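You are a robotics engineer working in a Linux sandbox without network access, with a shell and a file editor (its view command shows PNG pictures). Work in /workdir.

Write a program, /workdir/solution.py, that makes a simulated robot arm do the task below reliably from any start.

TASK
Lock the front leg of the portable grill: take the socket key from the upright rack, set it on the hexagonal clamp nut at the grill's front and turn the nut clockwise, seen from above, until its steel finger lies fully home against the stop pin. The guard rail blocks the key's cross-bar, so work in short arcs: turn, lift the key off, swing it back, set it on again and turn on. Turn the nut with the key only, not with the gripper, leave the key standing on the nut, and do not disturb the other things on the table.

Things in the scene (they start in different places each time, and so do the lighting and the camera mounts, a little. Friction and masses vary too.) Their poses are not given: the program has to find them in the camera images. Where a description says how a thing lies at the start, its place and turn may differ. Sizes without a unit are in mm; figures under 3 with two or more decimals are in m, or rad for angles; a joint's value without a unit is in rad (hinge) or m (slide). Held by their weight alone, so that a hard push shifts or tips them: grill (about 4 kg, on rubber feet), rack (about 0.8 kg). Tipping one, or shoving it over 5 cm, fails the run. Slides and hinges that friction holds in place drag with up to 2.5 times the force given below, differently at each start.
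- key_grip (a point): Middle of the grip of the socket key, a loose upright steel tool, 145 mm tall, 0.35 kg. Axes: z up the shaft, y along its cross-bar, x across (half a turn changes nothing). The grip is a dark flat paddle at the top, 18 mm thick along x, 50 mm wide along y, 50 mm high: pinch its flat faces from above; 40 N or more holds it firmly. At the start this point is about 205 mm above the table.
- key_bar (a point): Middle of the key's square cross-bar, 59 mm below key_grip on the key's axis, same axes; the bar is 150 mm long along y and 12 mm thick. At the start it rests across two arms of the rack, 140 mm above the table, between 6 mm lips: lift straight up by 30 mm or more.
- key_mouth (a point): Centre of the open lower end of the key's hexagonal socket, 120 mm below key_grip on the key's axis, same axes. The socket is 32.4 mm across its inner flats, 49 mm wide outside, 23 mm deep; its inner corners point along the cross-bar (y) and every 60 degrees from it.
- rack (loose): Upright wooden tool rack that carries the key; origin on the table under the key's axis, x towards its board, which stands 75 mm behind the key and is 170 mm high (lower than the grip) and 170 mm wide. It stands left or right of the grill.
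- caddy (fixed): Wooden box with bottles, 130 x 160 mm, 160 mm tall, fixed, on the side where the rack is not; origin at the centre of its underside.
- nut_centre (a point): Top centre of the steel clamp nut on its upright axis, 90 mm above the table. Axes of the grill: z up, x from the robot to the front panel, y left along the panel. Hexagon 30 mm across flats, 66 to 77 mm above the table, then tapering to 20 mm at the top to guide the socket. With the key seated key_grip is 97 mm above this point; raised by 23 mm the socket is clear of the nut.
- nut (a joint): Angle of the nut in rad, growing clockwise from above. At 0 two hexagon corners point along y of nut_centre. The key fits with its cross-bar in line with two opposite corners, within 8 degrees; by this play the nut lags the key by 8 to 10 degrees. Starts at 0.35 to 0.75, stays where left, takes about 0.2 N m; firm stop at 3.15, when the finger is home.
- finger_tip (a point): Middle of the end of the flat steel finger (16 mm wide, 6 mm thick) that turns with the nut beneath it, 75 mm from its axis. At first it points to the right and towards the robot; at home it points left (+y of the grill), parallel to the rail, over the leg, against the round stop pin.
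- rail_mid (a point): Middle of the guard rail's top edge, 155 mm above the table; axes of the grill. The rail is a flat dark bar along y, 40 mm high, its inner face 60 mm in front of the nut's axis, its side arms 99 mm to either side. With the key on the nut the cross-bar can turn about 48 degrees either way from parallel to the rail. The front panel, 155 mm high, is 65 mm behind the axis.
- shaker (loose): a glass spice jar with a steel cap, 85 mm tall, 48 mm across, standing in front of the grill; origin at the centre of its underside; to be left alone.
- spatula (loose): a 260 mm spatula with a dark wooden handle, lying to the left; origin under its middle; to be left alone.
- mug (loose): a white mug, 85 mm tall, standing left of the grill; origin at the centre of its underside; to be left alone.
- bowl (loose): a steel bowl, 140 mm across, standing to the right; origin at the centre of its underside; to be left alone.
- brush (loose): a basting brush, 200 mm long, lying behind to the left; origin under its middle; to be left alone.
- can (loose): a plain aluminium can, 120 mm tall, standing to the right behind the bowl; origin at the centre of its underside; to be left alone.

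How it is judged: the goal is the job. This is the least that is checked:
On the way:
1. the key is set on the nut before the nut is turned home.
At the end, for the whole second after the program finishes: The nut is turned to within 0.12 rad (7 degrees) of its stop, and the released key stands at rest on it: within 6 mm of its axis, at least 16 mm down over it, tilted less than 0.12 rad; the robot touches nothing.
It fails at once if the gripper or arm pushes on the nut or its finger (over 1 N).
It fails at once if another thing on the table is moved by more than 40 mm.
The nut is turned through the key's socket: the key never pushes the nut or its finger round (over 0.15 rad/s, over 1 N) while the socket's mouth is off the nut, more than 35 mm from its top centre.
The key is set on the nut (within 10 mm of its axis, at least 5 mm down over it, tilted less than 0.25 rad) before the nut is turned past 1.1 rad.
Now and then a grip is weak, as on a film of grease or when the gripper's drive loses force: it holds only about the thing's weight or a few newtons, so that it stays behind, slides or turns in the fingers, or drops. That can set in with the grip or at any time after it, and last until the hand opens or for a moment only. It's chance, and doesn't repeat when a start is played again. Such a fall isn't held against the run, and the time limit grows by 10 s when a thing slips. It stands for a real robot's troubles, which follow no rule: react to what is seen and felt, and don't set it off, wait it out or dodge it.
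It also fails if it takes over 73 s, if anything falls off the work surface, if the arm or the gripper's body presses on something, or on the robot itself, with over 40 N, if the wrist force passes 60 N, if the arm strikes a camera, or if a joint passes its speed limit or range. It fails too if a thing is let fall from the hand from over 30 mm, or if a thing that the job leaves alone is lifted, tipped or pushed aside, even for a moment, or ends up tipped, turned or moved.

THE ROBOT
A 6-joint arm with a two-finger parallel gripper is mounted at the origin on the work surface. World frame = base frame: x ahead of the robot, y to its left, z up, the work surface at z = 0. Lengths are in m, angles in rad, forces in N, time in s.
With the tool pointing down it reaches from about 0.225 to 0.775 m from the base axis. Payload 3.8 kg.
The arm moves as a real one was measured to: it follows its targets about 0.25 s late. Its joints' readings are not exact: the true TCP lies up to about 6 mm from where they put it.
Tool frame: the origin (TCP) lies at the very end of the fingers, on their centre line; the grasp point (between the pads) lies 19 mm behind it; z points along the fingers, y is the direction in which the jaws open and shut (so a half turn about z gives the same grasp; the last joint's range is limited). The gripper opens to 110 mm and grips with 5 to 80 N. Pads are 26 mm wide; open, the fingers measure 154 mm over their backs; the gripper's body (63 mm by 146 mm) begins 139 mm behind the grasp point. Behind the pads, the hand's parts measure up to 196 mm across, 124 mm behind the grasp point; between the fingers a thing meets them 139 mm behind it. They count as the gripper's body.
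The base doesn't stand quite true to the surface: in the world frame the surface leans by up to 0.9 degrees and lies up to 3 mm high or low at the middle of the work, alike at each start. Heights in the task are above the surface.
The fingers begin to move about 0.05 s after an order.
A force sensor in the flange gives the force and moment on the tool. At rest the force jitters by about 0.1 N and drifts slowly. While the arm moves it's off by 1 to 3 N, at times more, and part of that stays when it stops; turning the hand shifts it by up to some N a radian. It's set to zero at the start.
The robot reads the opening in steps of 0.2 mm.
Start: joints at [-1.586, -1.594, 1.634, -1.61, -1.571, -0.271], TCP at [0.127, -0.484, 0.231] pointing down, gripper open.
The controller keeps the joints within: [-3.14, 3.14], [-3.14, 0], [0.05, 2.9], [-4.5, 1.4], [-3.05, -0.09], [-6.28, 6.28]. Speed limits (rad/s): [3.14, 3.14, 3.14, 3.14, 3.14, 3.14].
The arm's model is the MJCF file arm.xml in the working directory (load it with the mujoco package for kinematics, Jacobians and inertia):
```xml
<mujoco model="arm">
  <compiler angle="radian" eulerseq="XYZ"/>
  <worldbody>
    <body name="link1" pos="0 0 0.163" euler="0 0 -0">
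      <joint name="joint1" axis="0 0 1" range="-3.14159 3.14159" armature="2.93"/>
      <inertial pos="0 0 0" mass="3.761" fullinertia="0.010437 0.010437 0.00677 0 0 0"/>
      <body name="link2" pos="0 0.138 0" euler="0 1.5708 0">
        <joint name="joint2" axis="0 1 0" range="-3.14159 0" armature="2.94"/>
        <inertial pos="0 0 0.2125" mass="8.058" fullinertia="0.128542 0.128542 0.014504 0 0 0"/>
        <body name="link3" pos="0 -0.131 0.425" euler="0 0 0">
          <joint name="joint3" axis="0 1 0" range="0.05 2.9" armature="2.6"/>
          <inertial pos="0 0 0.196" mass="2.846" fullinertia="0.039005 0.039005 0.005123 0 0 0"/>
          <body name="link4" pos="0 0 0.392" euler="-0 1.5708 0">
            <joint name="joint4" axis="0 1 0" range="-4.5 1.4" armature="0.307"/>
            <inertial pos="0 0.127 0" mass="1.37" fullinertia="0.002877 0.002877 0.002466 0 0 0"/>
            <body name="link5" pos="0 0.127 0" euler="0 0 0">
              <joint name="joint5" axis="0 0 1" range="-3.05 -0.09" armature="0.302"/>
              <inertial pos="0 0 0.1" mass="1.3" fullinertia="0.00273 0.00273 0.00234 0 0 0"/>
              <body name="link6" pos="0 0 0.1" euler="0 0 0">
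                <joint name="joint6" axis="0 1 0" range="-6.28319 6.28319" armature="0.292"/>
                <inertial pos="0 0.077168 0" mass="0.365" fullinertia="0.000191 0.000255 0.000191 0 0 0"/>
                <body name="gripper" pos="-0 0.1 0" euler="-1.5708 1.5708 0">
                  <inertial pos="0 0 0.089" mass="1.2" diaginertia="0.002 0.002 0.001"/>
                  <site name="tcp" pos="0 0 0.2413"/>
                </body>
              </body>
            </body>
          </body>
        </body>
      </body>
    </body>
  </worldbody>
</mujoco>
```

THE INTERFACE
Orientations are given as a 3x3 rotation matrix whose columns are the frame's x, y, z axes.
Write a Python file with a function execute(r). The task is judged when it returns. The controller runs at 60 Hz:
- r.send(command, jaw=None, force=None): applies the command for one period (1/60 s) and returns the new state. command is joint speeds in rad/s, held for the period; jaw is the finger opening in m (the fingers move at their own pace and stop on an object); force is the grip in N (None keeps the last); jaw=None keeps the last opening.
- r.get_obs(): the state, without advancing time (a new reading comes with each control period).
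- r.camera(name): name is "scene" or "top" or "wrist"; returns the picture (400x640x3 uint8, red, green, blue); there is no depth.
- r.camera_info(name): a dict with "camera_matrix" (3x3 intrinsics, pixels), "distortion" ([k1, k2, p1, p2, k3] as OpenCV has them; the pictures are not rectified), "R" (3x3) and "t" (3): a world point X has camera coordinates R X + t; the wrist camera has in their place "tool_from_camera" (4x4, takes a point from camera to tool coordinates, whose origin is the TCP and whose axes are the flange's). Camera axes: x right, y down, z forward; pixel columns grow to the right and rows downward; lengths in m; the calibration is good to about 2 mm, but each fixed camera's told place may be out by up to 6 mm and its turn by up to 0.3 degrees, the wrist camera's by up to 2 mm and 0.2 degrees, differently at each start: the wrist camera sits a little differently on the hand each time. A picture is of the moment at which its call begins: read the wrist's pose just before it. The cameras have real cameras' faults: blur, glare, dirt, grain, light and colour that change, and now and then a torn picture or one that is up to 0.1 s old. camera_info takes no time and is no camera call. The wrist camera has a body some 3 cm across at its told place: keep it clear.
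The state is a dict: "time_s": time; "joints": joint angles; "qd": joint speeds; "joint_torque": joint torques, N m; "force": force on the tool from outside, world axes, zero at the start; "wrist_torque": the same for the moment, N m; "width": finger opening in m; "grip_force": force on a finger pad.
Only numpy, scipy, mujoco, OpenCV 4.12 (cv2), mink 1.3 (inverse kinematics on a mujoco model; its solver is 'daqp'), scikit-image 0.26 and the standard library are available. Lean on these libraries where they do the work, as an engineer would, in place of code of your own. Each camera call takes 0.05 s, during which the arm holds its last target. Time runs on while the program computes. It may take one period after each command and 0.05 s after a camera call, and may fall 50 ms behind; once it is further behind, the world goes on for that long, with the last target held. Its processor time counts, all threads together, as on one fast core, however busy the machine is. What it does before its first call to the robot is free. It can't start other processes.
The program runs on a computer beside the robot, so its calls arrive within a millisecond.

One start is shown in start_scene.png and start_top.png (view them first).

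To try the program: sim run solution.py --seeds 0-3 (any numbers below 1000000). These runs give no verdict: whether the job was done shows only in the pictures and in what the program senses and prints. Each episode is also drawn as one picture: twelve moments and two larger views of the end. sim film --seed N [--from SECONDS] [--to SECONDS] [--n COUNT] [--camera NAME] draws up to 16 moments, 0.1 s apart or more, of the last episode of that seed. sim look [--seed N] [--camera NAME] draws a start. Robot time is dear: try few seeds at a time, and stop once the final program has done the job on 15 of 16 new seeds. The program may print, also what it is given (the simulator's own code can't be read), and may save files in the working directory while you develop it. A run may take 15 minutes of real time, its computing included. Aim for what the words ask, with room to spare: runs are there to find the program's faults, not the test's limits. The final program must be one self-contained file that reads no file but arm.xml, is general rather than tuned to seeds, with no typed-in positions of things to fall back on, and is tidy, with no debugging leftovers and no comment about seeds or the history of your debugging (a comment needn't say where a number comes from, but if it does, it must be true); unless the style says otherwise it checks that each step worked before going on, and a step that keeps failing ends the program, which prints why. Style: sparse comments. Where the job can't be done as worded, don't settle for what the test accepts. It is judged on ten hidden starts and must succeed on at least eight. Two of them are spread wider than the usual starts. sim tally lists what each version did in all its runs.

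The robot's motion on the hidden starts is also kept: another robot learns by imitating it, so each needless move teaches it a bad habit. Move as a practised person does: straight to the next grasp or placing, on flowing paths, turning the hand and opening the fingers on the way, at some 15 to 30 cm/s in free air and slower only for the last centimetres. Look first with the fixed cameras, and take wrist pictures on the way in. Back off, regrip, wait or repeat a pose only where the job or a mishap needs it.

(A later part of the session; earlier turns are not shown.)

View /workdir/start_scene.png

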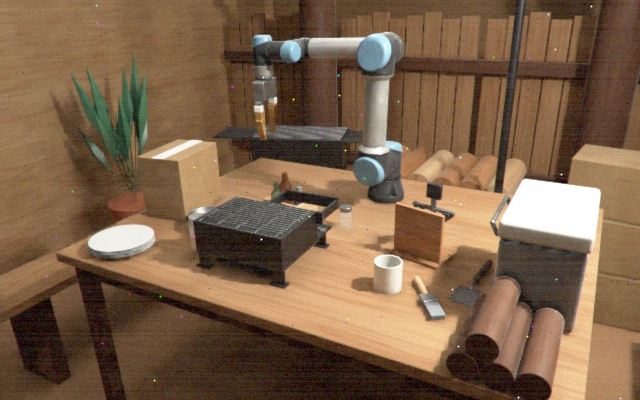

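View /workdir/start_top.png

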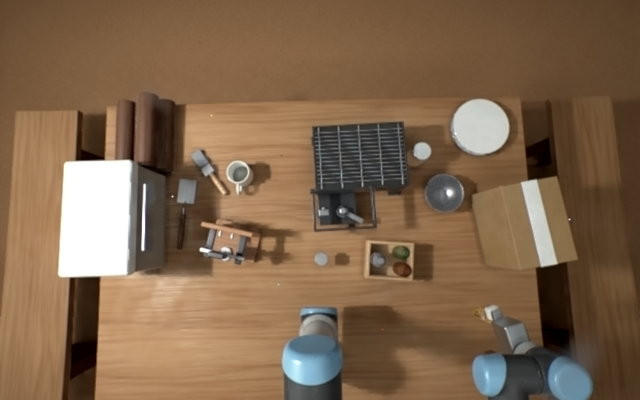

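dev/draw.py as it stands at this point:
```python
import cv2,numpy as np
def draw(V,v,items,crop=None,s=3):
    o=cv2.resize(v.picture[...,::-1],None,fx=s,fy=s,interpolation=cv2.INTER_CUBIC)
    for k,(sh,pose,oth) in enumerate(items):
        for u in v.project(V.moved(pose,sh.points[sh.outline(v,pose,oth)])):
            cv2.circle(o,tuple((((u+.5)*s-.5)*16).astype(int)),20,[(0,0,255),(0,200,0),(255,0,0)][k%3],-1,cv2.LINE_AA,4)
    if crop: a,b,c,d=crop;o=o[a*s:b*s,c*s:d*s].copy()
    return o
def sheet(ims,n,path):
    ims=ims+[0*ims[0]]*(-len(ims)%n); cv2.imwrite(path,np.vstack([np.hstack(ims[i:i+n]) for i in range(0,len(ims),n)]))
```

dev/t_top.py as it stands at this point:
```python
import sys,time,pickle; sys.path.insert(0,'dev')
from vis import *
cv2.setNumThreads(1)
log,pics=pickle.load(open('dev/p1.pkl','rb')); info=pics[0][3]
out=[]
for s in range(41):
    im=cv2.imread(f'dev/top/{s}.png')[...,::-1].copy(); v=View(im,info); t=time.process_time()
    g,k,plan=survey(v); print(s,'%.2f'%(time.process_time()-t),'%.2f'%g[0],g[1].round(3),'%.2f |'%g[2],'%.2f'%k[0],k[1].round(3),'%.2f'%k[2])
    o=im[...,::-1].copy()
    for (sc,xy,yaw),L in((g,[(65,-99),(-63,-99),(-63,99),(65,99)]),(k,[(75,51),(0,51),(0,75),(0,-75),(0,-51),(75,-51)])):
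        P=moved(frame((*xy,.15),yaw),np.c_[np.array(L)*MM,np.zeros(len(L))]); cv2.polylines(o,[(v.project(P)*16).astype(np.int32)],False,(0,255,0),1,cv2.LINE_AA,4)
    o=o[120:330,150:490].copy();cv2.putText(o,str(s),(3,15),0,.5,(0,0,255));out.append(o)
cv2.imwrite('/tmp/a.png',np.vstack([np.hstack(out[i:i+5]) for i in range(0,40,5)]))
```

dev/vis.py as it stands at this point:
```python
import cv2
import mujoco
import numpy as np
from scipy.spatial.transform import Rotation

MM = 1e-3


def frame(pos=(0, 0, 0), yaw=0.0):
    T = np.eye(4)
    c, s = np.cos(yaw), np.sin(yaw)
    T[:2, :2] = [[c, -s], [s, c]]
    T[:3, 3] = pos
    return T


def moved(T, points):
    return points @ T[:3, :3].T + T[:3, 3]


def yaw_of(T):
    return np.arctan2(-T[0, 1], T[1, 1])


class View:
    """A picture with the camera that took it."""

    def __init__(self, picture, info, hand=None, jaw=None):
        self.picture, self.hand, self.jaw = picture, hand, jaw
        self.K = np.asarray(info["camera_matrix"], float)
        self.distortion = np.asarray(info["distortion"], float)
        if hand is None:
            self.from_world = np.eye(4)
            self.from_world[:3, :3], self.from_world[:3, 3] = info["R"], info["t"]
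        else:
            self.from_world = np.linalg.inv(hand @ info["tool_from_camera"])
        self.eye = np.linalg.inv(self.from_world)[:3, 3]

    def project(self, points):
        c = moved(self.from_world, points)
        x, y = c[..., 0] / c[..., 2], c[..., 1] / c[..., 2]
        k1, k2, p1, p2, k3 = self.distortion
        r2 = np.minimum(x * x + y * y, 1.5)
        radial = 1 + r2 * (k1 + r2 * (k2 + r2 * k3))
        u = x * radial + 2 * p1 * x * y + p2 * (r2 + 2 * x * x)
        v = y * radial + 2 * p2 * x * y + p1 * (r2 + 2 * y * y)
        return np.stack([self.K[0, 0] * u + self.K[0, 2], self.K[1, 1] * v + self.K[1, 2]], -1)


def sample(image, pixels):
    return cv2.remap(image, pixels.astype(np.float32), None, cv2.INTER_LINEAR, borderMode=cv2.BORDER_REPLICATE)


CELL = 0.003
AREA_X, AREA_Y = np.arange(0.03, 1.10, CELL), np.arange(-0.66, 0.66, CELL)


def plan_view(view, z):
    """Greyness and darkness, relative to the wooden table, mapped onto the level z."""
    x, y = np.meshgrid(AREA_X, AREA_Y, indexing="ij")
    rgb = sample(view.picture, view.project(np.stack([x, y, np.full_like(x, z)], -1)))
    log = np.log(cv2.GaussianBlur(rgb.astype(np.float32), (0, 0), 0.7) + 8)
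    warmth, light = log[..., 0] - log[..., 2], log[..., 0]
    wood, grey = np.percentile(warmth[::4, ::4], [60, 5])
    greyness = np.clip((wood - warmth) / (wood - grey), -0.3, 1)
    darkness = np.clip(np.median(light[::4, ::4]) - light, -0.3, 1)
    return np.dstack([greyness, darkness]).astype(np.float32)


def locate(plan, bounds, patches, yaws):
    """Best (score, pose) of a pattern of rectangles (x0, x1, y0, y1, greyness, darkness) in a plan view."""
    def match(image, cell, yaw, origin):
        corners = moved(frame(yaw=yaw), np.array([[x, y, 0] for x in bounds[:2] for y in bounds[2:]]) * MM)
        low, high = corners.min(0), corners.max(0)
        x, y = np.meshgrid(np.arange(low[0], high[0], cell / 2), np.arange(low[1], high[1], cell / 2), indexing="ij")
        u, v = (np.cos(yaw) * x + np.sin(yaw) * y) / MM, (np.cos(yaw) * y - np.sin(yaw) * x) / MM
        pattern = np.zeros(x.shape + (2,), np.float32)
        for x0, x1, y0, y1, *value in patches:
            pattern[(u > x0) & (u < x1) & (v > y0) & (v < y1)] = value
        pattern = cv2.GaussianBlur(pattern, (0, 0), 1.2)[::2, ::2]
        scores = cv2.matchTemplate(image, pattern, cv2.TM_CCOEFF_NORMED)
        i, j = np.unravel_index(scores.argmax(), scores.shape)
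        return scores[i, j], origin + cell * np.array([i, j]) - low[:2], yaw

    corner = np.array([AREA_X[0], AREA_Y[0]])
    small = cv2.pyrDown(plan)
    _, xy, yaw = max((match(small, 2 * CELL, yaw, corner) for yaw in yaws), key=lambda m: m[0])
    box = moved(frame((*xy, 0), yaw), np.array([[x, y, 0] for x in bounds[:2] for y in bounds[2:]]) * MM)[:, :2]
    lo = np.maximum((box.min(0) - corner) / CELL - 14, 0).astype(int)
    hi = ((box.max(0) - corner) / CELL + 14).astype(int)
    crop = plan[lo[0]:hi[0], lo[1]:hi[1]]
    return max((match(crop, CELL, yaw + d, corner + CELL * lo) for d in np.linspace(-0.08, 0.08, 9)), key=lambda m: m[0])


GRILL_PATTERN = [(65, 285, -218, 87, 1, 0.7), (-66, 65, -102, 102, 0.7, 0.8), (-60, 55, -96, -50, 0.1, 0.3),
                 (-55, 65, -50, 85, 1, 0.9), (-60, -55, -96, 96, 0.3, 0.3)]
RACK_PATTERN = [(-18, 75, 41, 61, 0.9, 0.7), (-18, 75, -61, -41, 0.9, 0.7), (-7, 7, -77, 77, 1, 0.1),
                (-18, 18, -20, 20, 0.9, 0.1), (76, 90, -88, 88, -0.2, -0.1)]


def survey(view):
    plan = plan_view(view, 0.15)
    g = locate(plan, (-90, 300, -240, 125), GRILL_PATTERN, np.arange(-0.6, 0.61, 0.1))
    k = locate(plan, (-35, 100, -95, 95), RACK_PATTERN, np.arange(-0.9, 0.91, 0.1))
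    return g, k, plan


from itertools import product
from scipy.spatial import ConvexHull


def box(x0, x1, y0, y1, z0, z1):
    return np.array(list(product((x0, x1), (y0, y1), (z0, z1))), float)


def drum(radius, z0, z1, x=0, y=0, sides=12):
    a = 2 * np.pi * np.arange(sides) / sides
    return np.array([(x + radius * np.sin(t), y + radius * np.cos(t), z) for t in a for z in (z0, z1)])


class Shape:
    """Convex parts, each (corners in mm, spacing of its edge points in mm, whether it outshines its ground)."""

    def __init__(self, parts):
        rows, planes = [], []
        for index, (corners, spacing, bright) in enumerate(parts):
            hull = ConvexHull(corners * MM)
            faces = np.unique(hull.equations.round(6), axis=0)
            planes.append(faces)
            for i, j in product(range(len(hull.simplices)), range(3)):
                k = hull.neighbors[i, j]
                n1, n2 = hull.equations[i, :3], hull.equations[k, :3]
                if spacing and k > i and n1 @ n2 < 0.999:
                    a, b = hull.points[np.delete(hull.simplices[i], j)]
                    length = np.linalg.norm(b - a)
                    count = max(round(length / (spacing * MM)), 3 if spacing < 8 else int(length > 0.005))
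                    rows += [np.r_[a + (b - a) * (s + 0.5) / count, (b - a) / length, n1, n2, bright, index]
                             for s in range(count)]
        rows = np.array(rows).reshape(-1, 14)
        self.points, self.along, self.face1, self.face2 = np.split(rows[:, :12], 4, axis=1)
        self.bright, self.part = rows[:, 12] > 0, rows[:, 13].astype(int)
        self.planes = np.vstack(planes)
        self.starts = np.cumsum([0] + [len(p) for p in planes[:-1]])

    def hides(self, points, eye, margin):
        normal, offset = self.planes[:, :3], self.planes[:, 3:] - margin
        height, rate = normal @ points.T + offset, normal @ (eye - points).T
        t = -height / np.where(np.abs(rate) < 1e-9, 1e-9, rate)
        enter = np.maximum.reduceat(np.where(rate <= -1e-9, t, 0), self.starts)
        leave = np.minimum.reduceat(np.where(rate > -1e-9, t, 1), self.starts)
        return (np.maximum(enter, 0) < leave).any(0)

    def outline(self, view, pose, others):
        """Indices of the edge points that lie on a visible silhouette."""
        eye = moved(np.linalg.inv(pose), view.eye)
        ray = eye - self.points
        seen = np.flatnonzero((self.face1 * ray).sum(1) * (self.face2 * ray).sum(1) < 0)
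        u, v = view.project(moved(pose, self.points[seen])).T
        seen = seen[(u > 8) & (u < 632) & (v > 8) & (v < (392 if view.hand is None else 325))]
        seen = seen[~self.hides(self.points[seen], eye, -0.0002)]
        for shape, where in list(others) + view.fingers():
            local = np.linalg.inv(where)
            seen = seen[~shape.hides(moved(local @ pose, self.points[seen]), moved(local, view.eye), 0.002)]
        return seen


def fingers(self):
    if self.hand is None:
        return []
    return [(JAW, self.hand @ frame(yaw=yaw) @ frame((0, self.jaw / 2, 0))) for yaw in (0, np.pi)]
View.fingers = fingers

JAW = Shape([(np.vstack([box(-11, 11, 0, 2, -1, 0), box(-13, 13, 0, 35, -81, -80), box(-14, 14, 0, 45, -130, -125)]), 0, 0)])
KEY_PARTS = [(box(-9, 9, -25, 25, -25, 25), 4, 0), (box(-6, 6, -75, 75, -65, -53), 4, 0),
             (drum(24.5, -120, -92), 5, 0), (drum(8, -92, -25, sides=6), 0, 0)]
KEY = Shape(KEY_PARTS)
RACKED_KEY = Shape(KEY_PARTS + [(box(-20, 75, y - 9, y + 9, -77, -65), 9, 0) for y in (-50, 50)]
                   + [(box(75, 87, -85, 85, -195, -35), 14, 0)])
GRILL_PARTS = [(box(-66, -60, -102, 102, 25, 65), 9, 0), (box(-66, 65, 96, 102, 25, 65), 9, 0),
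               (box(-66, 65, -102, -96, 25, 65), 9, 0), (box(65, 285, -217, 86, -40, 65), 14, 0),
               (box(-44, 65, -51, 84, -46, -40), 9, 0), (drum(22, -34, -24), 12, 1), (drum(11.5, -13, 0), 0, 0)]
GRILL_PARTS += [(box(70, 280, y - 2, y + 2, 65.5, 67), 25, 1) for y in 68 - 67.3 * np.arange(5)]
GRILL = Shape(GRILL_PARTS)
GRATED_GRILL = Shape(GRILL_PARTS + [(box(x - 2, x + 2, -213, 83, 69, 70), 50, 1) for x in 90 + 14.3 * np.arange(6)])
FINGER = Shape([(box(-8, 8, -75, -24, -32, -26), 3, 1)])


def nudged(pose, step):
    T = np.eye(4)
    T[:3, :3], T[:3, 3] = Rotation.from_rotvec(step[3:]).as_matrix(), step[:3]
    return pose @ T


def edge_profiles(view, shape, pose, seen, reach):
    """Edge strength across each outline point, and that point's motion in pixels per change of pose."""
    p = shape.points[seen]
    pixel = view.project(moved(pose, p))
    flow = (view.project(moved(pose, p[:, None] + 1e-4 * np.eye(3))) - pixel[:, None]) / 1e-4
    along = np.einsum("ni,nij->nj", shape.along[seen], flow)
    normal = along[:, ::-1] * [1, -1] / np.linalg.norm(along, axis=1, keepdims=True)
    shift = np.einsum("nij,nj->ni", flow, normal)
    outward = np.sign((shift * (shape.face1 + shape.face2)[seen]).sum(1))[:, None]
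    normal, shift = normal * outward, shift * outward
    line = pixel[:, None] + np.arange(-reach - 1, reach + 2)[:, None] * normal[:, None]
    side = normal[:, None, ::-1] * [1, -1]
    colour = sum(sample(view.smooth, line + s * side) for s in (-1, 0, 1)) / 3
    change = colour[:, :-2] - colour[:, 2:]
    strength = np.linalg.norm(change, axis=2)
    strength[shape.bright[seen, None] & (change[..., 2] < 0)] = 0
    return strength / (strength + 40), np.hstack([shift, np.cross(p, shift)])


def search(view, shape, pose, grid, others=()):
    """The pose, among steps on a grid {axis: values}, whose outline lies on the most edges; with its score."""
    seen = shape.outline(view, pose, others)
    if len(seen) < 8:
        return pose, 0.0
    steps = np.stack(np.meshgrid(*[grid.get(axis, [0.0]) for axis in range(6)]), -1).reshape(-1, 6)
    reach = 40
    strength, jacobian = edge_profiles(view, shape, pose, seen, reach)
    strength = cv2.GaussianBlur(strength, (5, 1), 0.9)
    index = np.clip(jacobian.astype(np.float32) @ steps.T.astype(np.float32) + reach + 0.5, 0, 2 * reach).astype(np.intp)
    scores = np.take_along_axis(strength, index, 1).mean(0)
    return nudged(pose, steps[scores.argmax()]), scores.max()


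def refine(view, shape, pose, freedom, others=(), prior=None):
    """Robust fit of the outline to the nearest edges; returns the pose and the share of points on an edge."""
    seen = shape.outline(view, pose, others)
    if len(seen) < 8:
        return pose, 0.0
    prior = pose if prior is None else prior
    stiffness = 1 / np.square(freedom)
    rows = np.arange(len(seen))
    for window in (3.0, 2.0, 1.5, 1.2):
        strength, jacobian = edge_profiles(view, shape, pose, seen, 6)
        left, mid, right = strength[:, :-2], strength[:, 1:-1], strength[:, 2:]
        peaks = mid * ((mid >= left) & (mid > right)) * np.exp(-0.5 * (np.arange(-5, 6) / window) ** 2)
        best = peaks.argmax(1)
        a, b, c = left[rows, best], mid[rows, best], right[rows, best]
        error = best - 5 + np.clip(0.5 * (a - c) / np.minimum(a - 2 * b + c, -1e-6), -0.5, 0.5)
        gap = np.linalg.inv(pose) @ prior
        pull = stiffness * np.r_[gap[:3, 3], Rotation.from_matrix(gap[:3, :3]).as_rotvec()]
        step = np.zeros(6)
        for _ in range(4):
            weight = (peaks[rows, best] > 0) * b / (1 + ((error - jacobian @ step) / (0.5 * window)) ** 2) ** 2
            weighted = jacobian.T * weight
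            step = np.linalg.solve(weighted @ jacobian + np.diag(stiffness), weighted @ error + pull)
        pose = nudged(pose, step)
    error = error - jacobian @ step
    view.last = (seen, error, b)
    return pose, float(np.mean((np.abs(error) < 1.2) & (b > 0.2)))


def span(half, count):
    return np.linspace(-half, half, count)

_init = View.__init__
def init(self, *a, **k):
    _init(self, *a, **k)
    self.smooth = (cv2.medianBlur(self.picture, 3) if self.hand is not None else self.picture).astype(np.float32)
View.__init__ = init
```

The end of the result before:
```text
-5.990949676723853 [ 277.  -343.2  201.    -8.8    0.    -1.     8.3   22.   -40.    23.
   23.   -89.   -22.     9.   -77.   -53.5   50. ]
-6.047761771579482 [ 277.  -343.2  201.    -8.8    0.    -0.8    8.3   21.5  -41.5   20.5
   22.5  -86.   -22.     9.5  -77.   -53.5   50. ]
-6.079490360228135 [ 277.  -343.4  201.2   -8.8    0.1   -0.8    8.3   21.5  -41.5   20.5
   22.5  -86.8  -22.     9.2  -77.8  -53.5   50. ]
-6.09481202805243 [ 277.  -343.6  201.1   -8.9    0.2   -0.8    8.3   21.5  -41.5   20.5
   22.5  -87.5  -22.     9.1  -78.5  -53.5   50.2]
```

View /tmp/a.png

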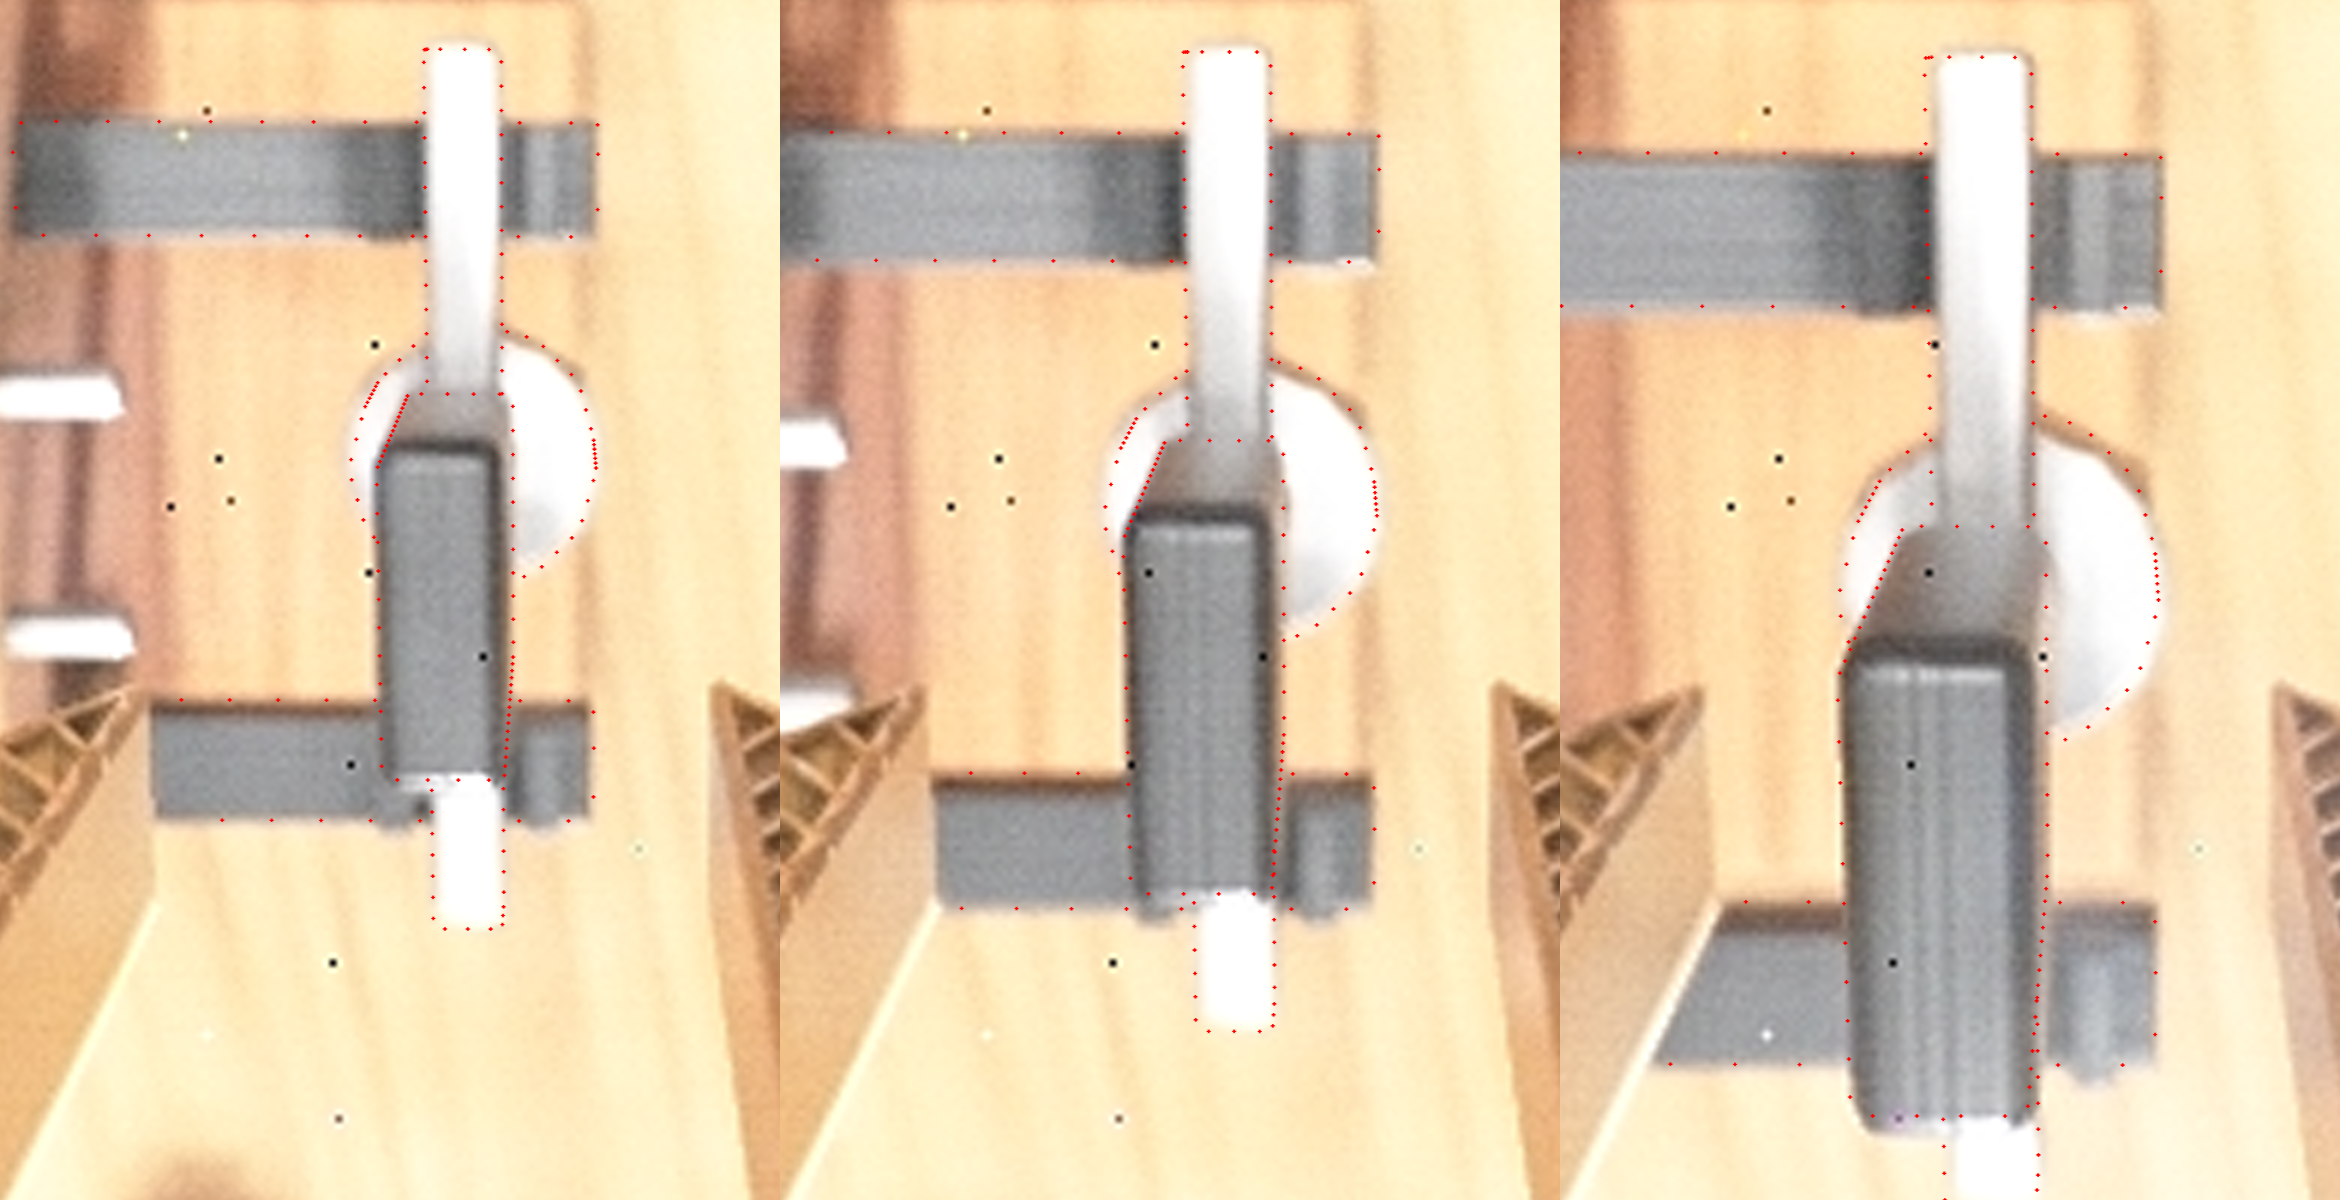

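```bash
cd /workdir; cat > dev/lag.py <<'E'
import pickle,numpy as np
from scipy.optimize import least_squares
from scipy.signal import lfilter
log,pics=pickle.load(open('dev/p1.pkl','rb'))
q=np.array([l[0] for l in log])[:126];j=np.array([l[1]['joints'] for l in log])[:126]
for k in range(6):
    u=q[:,k]-q[0,k];y=j[:,k]-j[0,k];t=np.arange(len(u))/60
    def f(p):
        x=np.interp(t-p[0],t,u)
        for T in p[1:]: a=np.exp(-1/60/abs(T));x=lfilter([1-a],[1,-a],x)
        return x-y
    s=least_squares(f,[.05,.12,.05]);print(k,s.x.round(3),abs(s.fun).max(),abs(u).max())
F=np.array([np.r_[l[1]['force'],l[1]['wrist_torque']] for l in log]);np.set_printoptions(precision=3,suppress=True)
print(F[430:900:10])
E
python dev/lag.py
python - <<'E'
import re
s=open('/workdir/dev/vis.py').read()
s=s.replace("box(-9, 9, -25, 25, -25, 25), 4","box(-8.3, 8.3, -23.5, 23.5, -25, 23), 4").replace("drum(24.5, -120, -92)","drum(23, -120, -88)").replace("box(-20, 75, y - 9, y + 9, -77, -65), 9, 0) for y in (-50, 50)","box(-22, 75, y - 9, y + 9, -77, -65), 9, 0) for y in (-52, 52)")
open('/workdir/dev/vis.py','w').write(s)
E
cat > dev/t_top.py <<'E'
import sys,time,pickle; sys.path.insert(0,'dev')
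import vis as V
from vis import *
from draw import *
cv2.setNumThreads(1)
log,pics=pickle.load(open('dev/p1.pkl','rb')); info=pics[0][3]
out=[];o2=[]
for s in range(40):
    im=cv2.imread(f'dev/top/{s}.png')[...,::-1].copy(); v=View(im,info); t=time.process_time()
    g,k,plan=survey(v)
    G=frame((*g[1],.09),g[2]);K=frame((*k[1],.205),k[2])
    G,a=search(v,GRILL,G,{0:span(.024,17),1:span(.024,17),5:span(.14,15)});G,a=search(v,GRILL,G,{0:span(.008,11),1:span(.008,11),5:span(.04,9)})
    K,b=search(v,RACKED_KEY,K,{0:span(.012,13),1:span(.012,13),5:span(.12,9)})
    F,c=search(v,FINGER,G@frame(yaw=-.55),{5:span(.45,31)},[(GRILL,G)])
    print(s,'%.2f'%(time.process_time()-t),'%.2f %.2f %.2f'%(a,b,c),((G[:2,3]-g[1])*1e3).round(),round(yaw_of(G)-g[2],2),((K[:2,3]-k[1])*1e3).round(),round(yaw_of(K)-k[2],2),round(yaw_of(G)-yaw_of(F),2))
    u=v.project(G[:3,3]).astype(int);out.append(draw(V,v,[(GRILL,G,[]),(FINGER,F,[])],(u[1]-35,u[1]+30,u[0]-38,u[0]+38)))
    u=v.project(K[:3,3]).astype(int);o2.append(draw(V,v,[(RACKED_KEY,K,[])],(u[1]-40,u[1]+25,u[0]-38,u[0]+38)))
sheet(out+o2,8,'/tmp/a.png')
E
OMP_NUM_THREADS=1 python dev/t_top.py
```

View /tmp/a.png

```text
0 [0.063 0.123 0.07 ] 6.765522779428562e-05 0.341565853288879
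1 [0.06  0.099 0.099] 0.00010409608713119606 0.045019101450780585
2 [0.064 0.127 0.066] 3.0104570697152278e-05 0.22287610335110042
3 [0.058 0.125 0.074] 8.925140905476797e-05 0.25538093811162077
4 [0.05 0.12 0.05] 8.385499676578384e-05 2.7052772177960094e-07
5 [0.062 0.131 0.064] 0.00012266663844795467 0.7455604034086902
[[ 2.614 -0.991 -0.248 -0.018  0.009  0.004]
 [ 2.627 -1.153 -0.097 -0.03  -0.016 -0.001]
 [ 2.619 -0.815 -0.181 -0.013 -0.01  -0.001]
 [ 2.746 -1.056 -0.391 -0.027 -0.017  0.005]
 [ 2.767 -1.087 -0.278 -0.024 -0.001 -0.001]
 [ 2.832 -1.519 -4.668 -0.006 -0.119  0.   ]
 [ 3.089 -0.137 -5.703 -0.005 -0.146 -0.   ]
 [ 2.731 -1.951 -4.4   -0.011 -0.108  0.008]
 [ 2.054 -1.013 -5.549 -0.03  -0.126 -0.008]
 [ 2.931 -2.407 -1.152 -0.038 -0.128  0.005]
 [ 3.134 -2.012 -3.186 -0.033 -0.114  0.   ]
 [ 3.543 -0.776 -3.994 -0.008 -0.145 -0.009]
 [ 3.405 -1.35  -4.559 -0.021 -0.133 -0.011]
 [ 2.859 -1.645 -4.127 -0.046 -0.119  0.003]
 [ 2.856 -1.628 -4.074 -0.043 -0.122  0.002]
 [ 2.702 -1.134 -4.047 -0.071 -0.062  0.   ]
 [ 1.169 -1.508 -3.746 -0.144  0.012  0.004]
 [ 1.789 -1.404 -3.17  -0.173  0.048 -0.005]
 [ 1.699 -2.039 -2.956 -0.135  0.054 -0.01 ]
 [ 1.542 -3.421 -2.404 -0.121  0.022  0.004]
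 [ 3.585 -2.189 -4.314 -0.047 -0.041 -0.004]
 [ 2.339 -2.024 -5.494 -0.005 -0.123  0.002]
 [ 2.479  0.421 -3.193  0.086 -0.166  0.003]
 [ 2.517 -2.184 -5.933  0.108 -0.237  0.002]
 [ 2.11   0.415 -4.293  0.165 -0.249 -0.009]
 [ 2.619 -1.304 -3.694  0.142 -0.221  0.018]
 [ 3.234 -0.323 -3.525  0.087 -0.185 -0.003]
 [ 1.993 -0.598 -4.025  0.033 -0.11  -0.   ]
 [ 1.851 -0.3   -4.01   0.016 -0.094 -0.01 ]
 [ 1.661 -0.244 -4.064  0.016 -0.08  -0.005]
 [ 1.29  -0.353 -3.792  0.016 -0.05  -0.005]
 [ 1.205 -0.505 -3.536 -0.007  0.012 -0.002]
 [ 2.057  0.225 -2.988  0.023  0.008 -0.01 ]
 [ 1.635 -0.363 -4.056  0.005 -0.055 -0.002]
 [ 1.788 -0.224 -4.143  0.029 -0.125  0.002]
 [ 1.597 -0.3   -4.301  0.    -0.158 -0.01 ]
 [ 2.249 -0.368 -3.938  0.011 -0.155 -0.006]
 [ 1.491 -0.2   -3.418  0.026 -0.091 -0.   ]
 [ 1.442  0.089 -3.524  0.027 -0.077 -0.003]
 [ 1.283 -0.005 -3.566  0.026 -0.066  0.007]
 [ 1.331 -0.283 -3.425  0.025 -0.067 -0.001]
 [ 1.595 -0.851 -3.564 -0.001 -0.067  0.002]
 [ 1.788 -0.182 -2.696  0.023 -0.094  0.005]
 [ 0.948 -0.394 -3.88   0.03  -0.07  -0.004]
 [ 0.957  0.089 -3.61   0.022 -0.058 -0.004]
 [ 1.437 -0.157 -3.908  0.018 -0.08  -0.   ]
 [ 1.232  0.009 -3.805  0.023 -0.066  0.003]]
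0 0.26 0.37 0.48 0.54 [0. 1.] 0.01 [ 1. -6.] 0.03 0.49
1 0.24 0.38 0.42 0.51 [11. 28.] -0.13 [ 6. -7.] 0.06 0.46
2 0.25 0.38 0.48 0.55 [-1.  2.] 0.0 [-1. -2.] 0.0 0.64
3 0.23 0.42 0.42 0.64 [-2. -2.] 0.02 [-1. -2.] 0.0 0.58
4 0.24 0.40 0.43 0.56 [-2. -4.] 0.02 [ 3. -3.] -0.03 0.7
5 0.25 0.44 0.46 0.60 [ 3. -2.] 0.02 [-0.  4.] -0.0 0.55
6 0.24 0.37 0.57 0.54 [-3. -1.] 0.02 [4. 4.] 0.06 0.4
7 0.23 0.40 0.43 0.52 [-2.  5.] -0.0 [ 1. -4.] 0.0 0.61
8 0.25 0.39 0.51 0.61 [0. 0.] 0.01 [3. 4.] -0.03 0.55
9 0.24 0.52 0.56 0.58 [2. 6.] -0.01 [1. 3.] 0.03 0.61
10 0.23 0.37 0.48 0.56 [-2. -4.] 0.02 [-1. -4.] 0.0 0.58
11 0.25 0.42 0.44 0.68 [-0. -2.] 0.01 [3. 3.] 0.0 0.49
12 0.24 0.45 0.44 0.52 [2. 1.] 0.0 [-5. -6.] 0.0 0.7
13 0.24 0.37 0.40 0.57 [ 2. -2.] 0.04 [ 1. -2.] 0.0 0.34
14 0.23 0.40 0.49 0.55 [-2.  1.] 0.0 [-1.  4.] 0.0 0.61
15 0.24 0.41 0.51 0.70 [0. 1.] 0.03 [0. 6.] 0.0 0.4
16 0.24 0.44 0.48 0.59 [0. 3.] 0.02 [ 5. -4.] 0.03 0.4
17 0.21 0.40 0.53 0.42 [-0. -2.] 0.02 [-1. 10.] 0.06 0.64
18 0.23 0.47 0.54 0.70 [-2. -1.] 0.02 [0. 4.] -0.06 0.55
19 0.23 0.39 0.49 0.55 [-3. -1.] 0.02 [4. 5.] -0.03 0.49
20 0.24 0.41 0.46 0.54 [-2. -7.] 0.06 [2. 2.] 0.03 0.34
21 0.23 0.37 0.51 0.55 [-1.  2.] 0.02 [5. 3.] 0.0 0.34
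22 0.24 0.35 0.52 0.40 [1. 3.] -0.01 [4. 2.] 0.06 0.34
23 0.23 0.38 0.39 0.48 [-5. -1.] 0.02 [-1. -2.] 0.0 0.58
24 0.23 0.36 0.42 0.64 [ 1. -4.] 0.06 [ 2. -6.] 0.03 0.46
25 0.23 0.40 0.42 0.52 [ 3. -5.] 0.02 [-0. -2.] 0.0 0.64
26 0.23 0.42 0.49 0.58 [3. 2.] 0.0 [0. 2.] 0.0 0.7
27 0.23 0.40 0.50 0.50 [-0. -5.] 0.02 [ 1. -4.] 0.03 0.43
28 0.22 0.34 0.41 0.47 [3. 1.] 0.0 [ 3. -6.] 0.03 0.55
29 0.21 0.38 0.51 0.62 [-5. -1.] 0.04 [ 3. -3.] 0.0 0.52
30 0.24 0.38 0.52 0.58 [1. 1.] 0.0 [1. 4.] -0.03 0.67
31 0.25 0.40 0.47 0.57 [-2. -1.] 0.02 [-1. -4.] 0.0 0.43
32 0.25 0.29 0.41 0.53 [-1.  0.] 0.03 [-2.  6.] 0.06 0.37
33 0.26 0.37 0.40 0.48 [-7.  2.] 0.02 [ 2. -8.] 0.03 0.28
34 0.23 0.37 0.52 0.49 [ 0. -2.] 0.0 [3. 4.] -0.06 0.37
35 0.22 0.40 0.50 0.57 [-4. -2.] 0.01 [0. 2.] -0.06 0.55
36 0.26 0.42 0.43 0.61 [-3. -3.] 0.03 [ 3. -4.] 0.0 0.55
37 0.27 0.44 0.55 0.35 [-8.  1.] 0.02 [ 1. -3.] -0.03 0.52
38 0.25 0.37 0.49 0.56 [ 3. -1.] 0.01 [2. 4.] 0.0 0.49
39 0.26 0.30 0.57 0.46 [-3. -3.] 0.03 [1. 6.] 0.03 0.7
```

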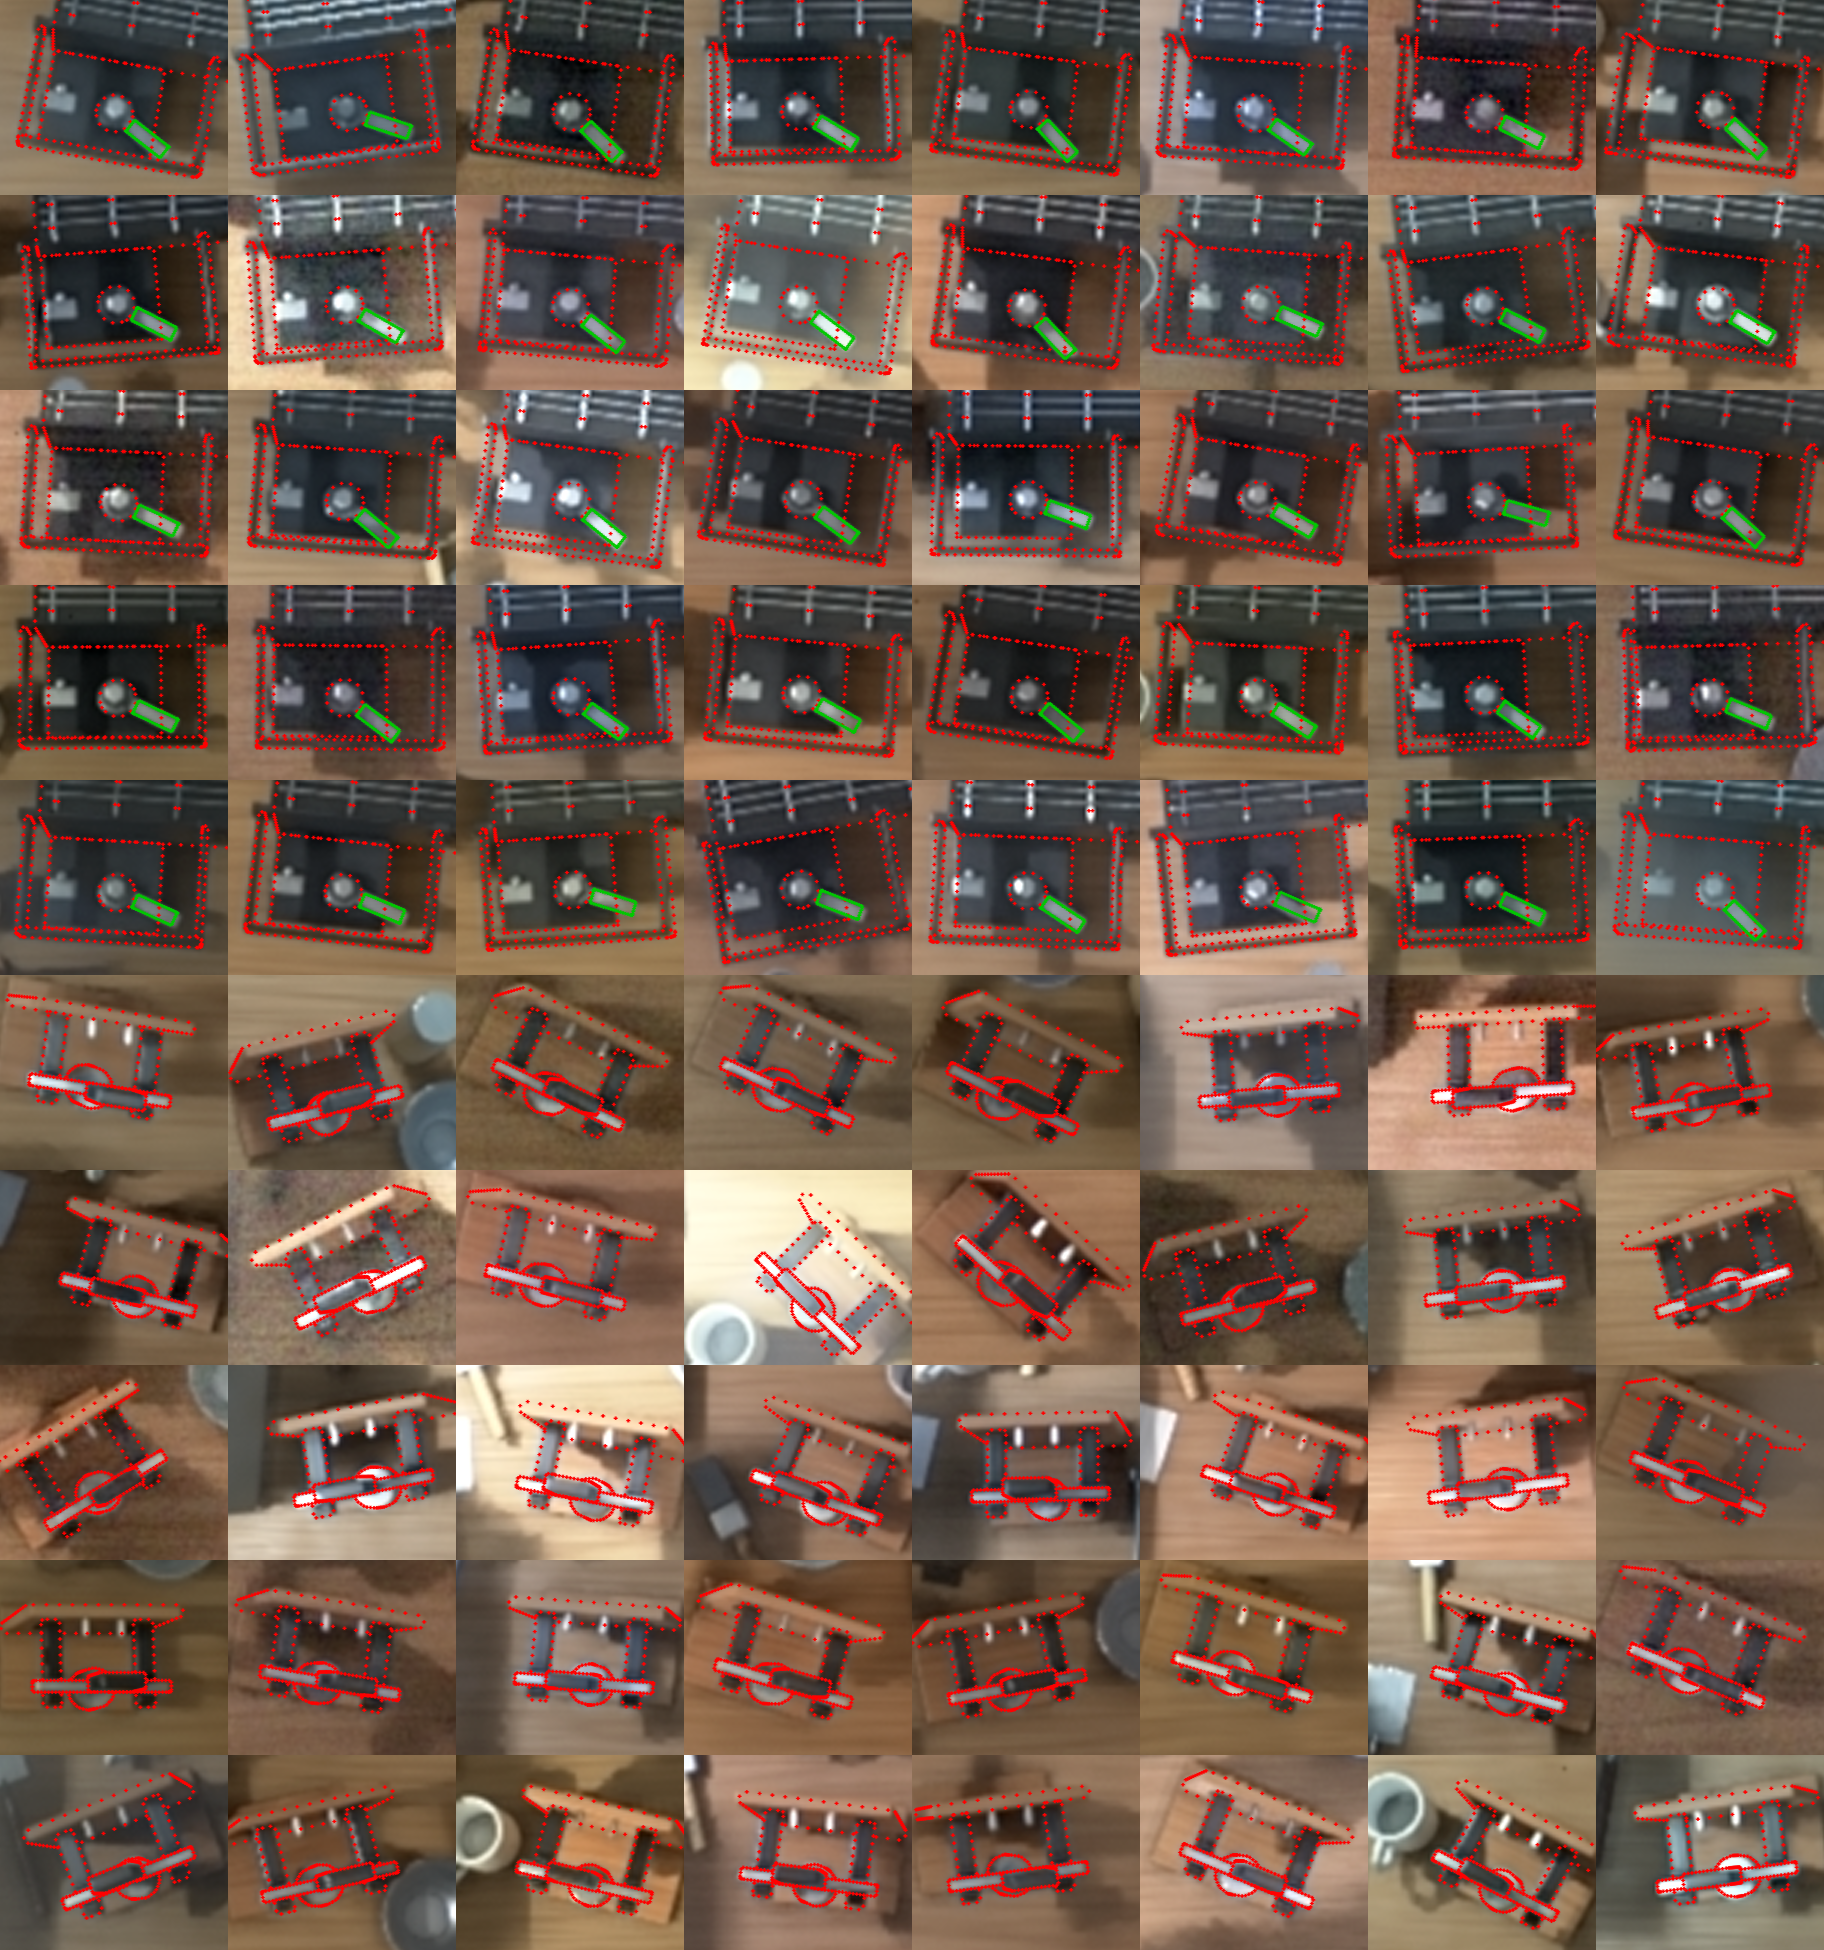

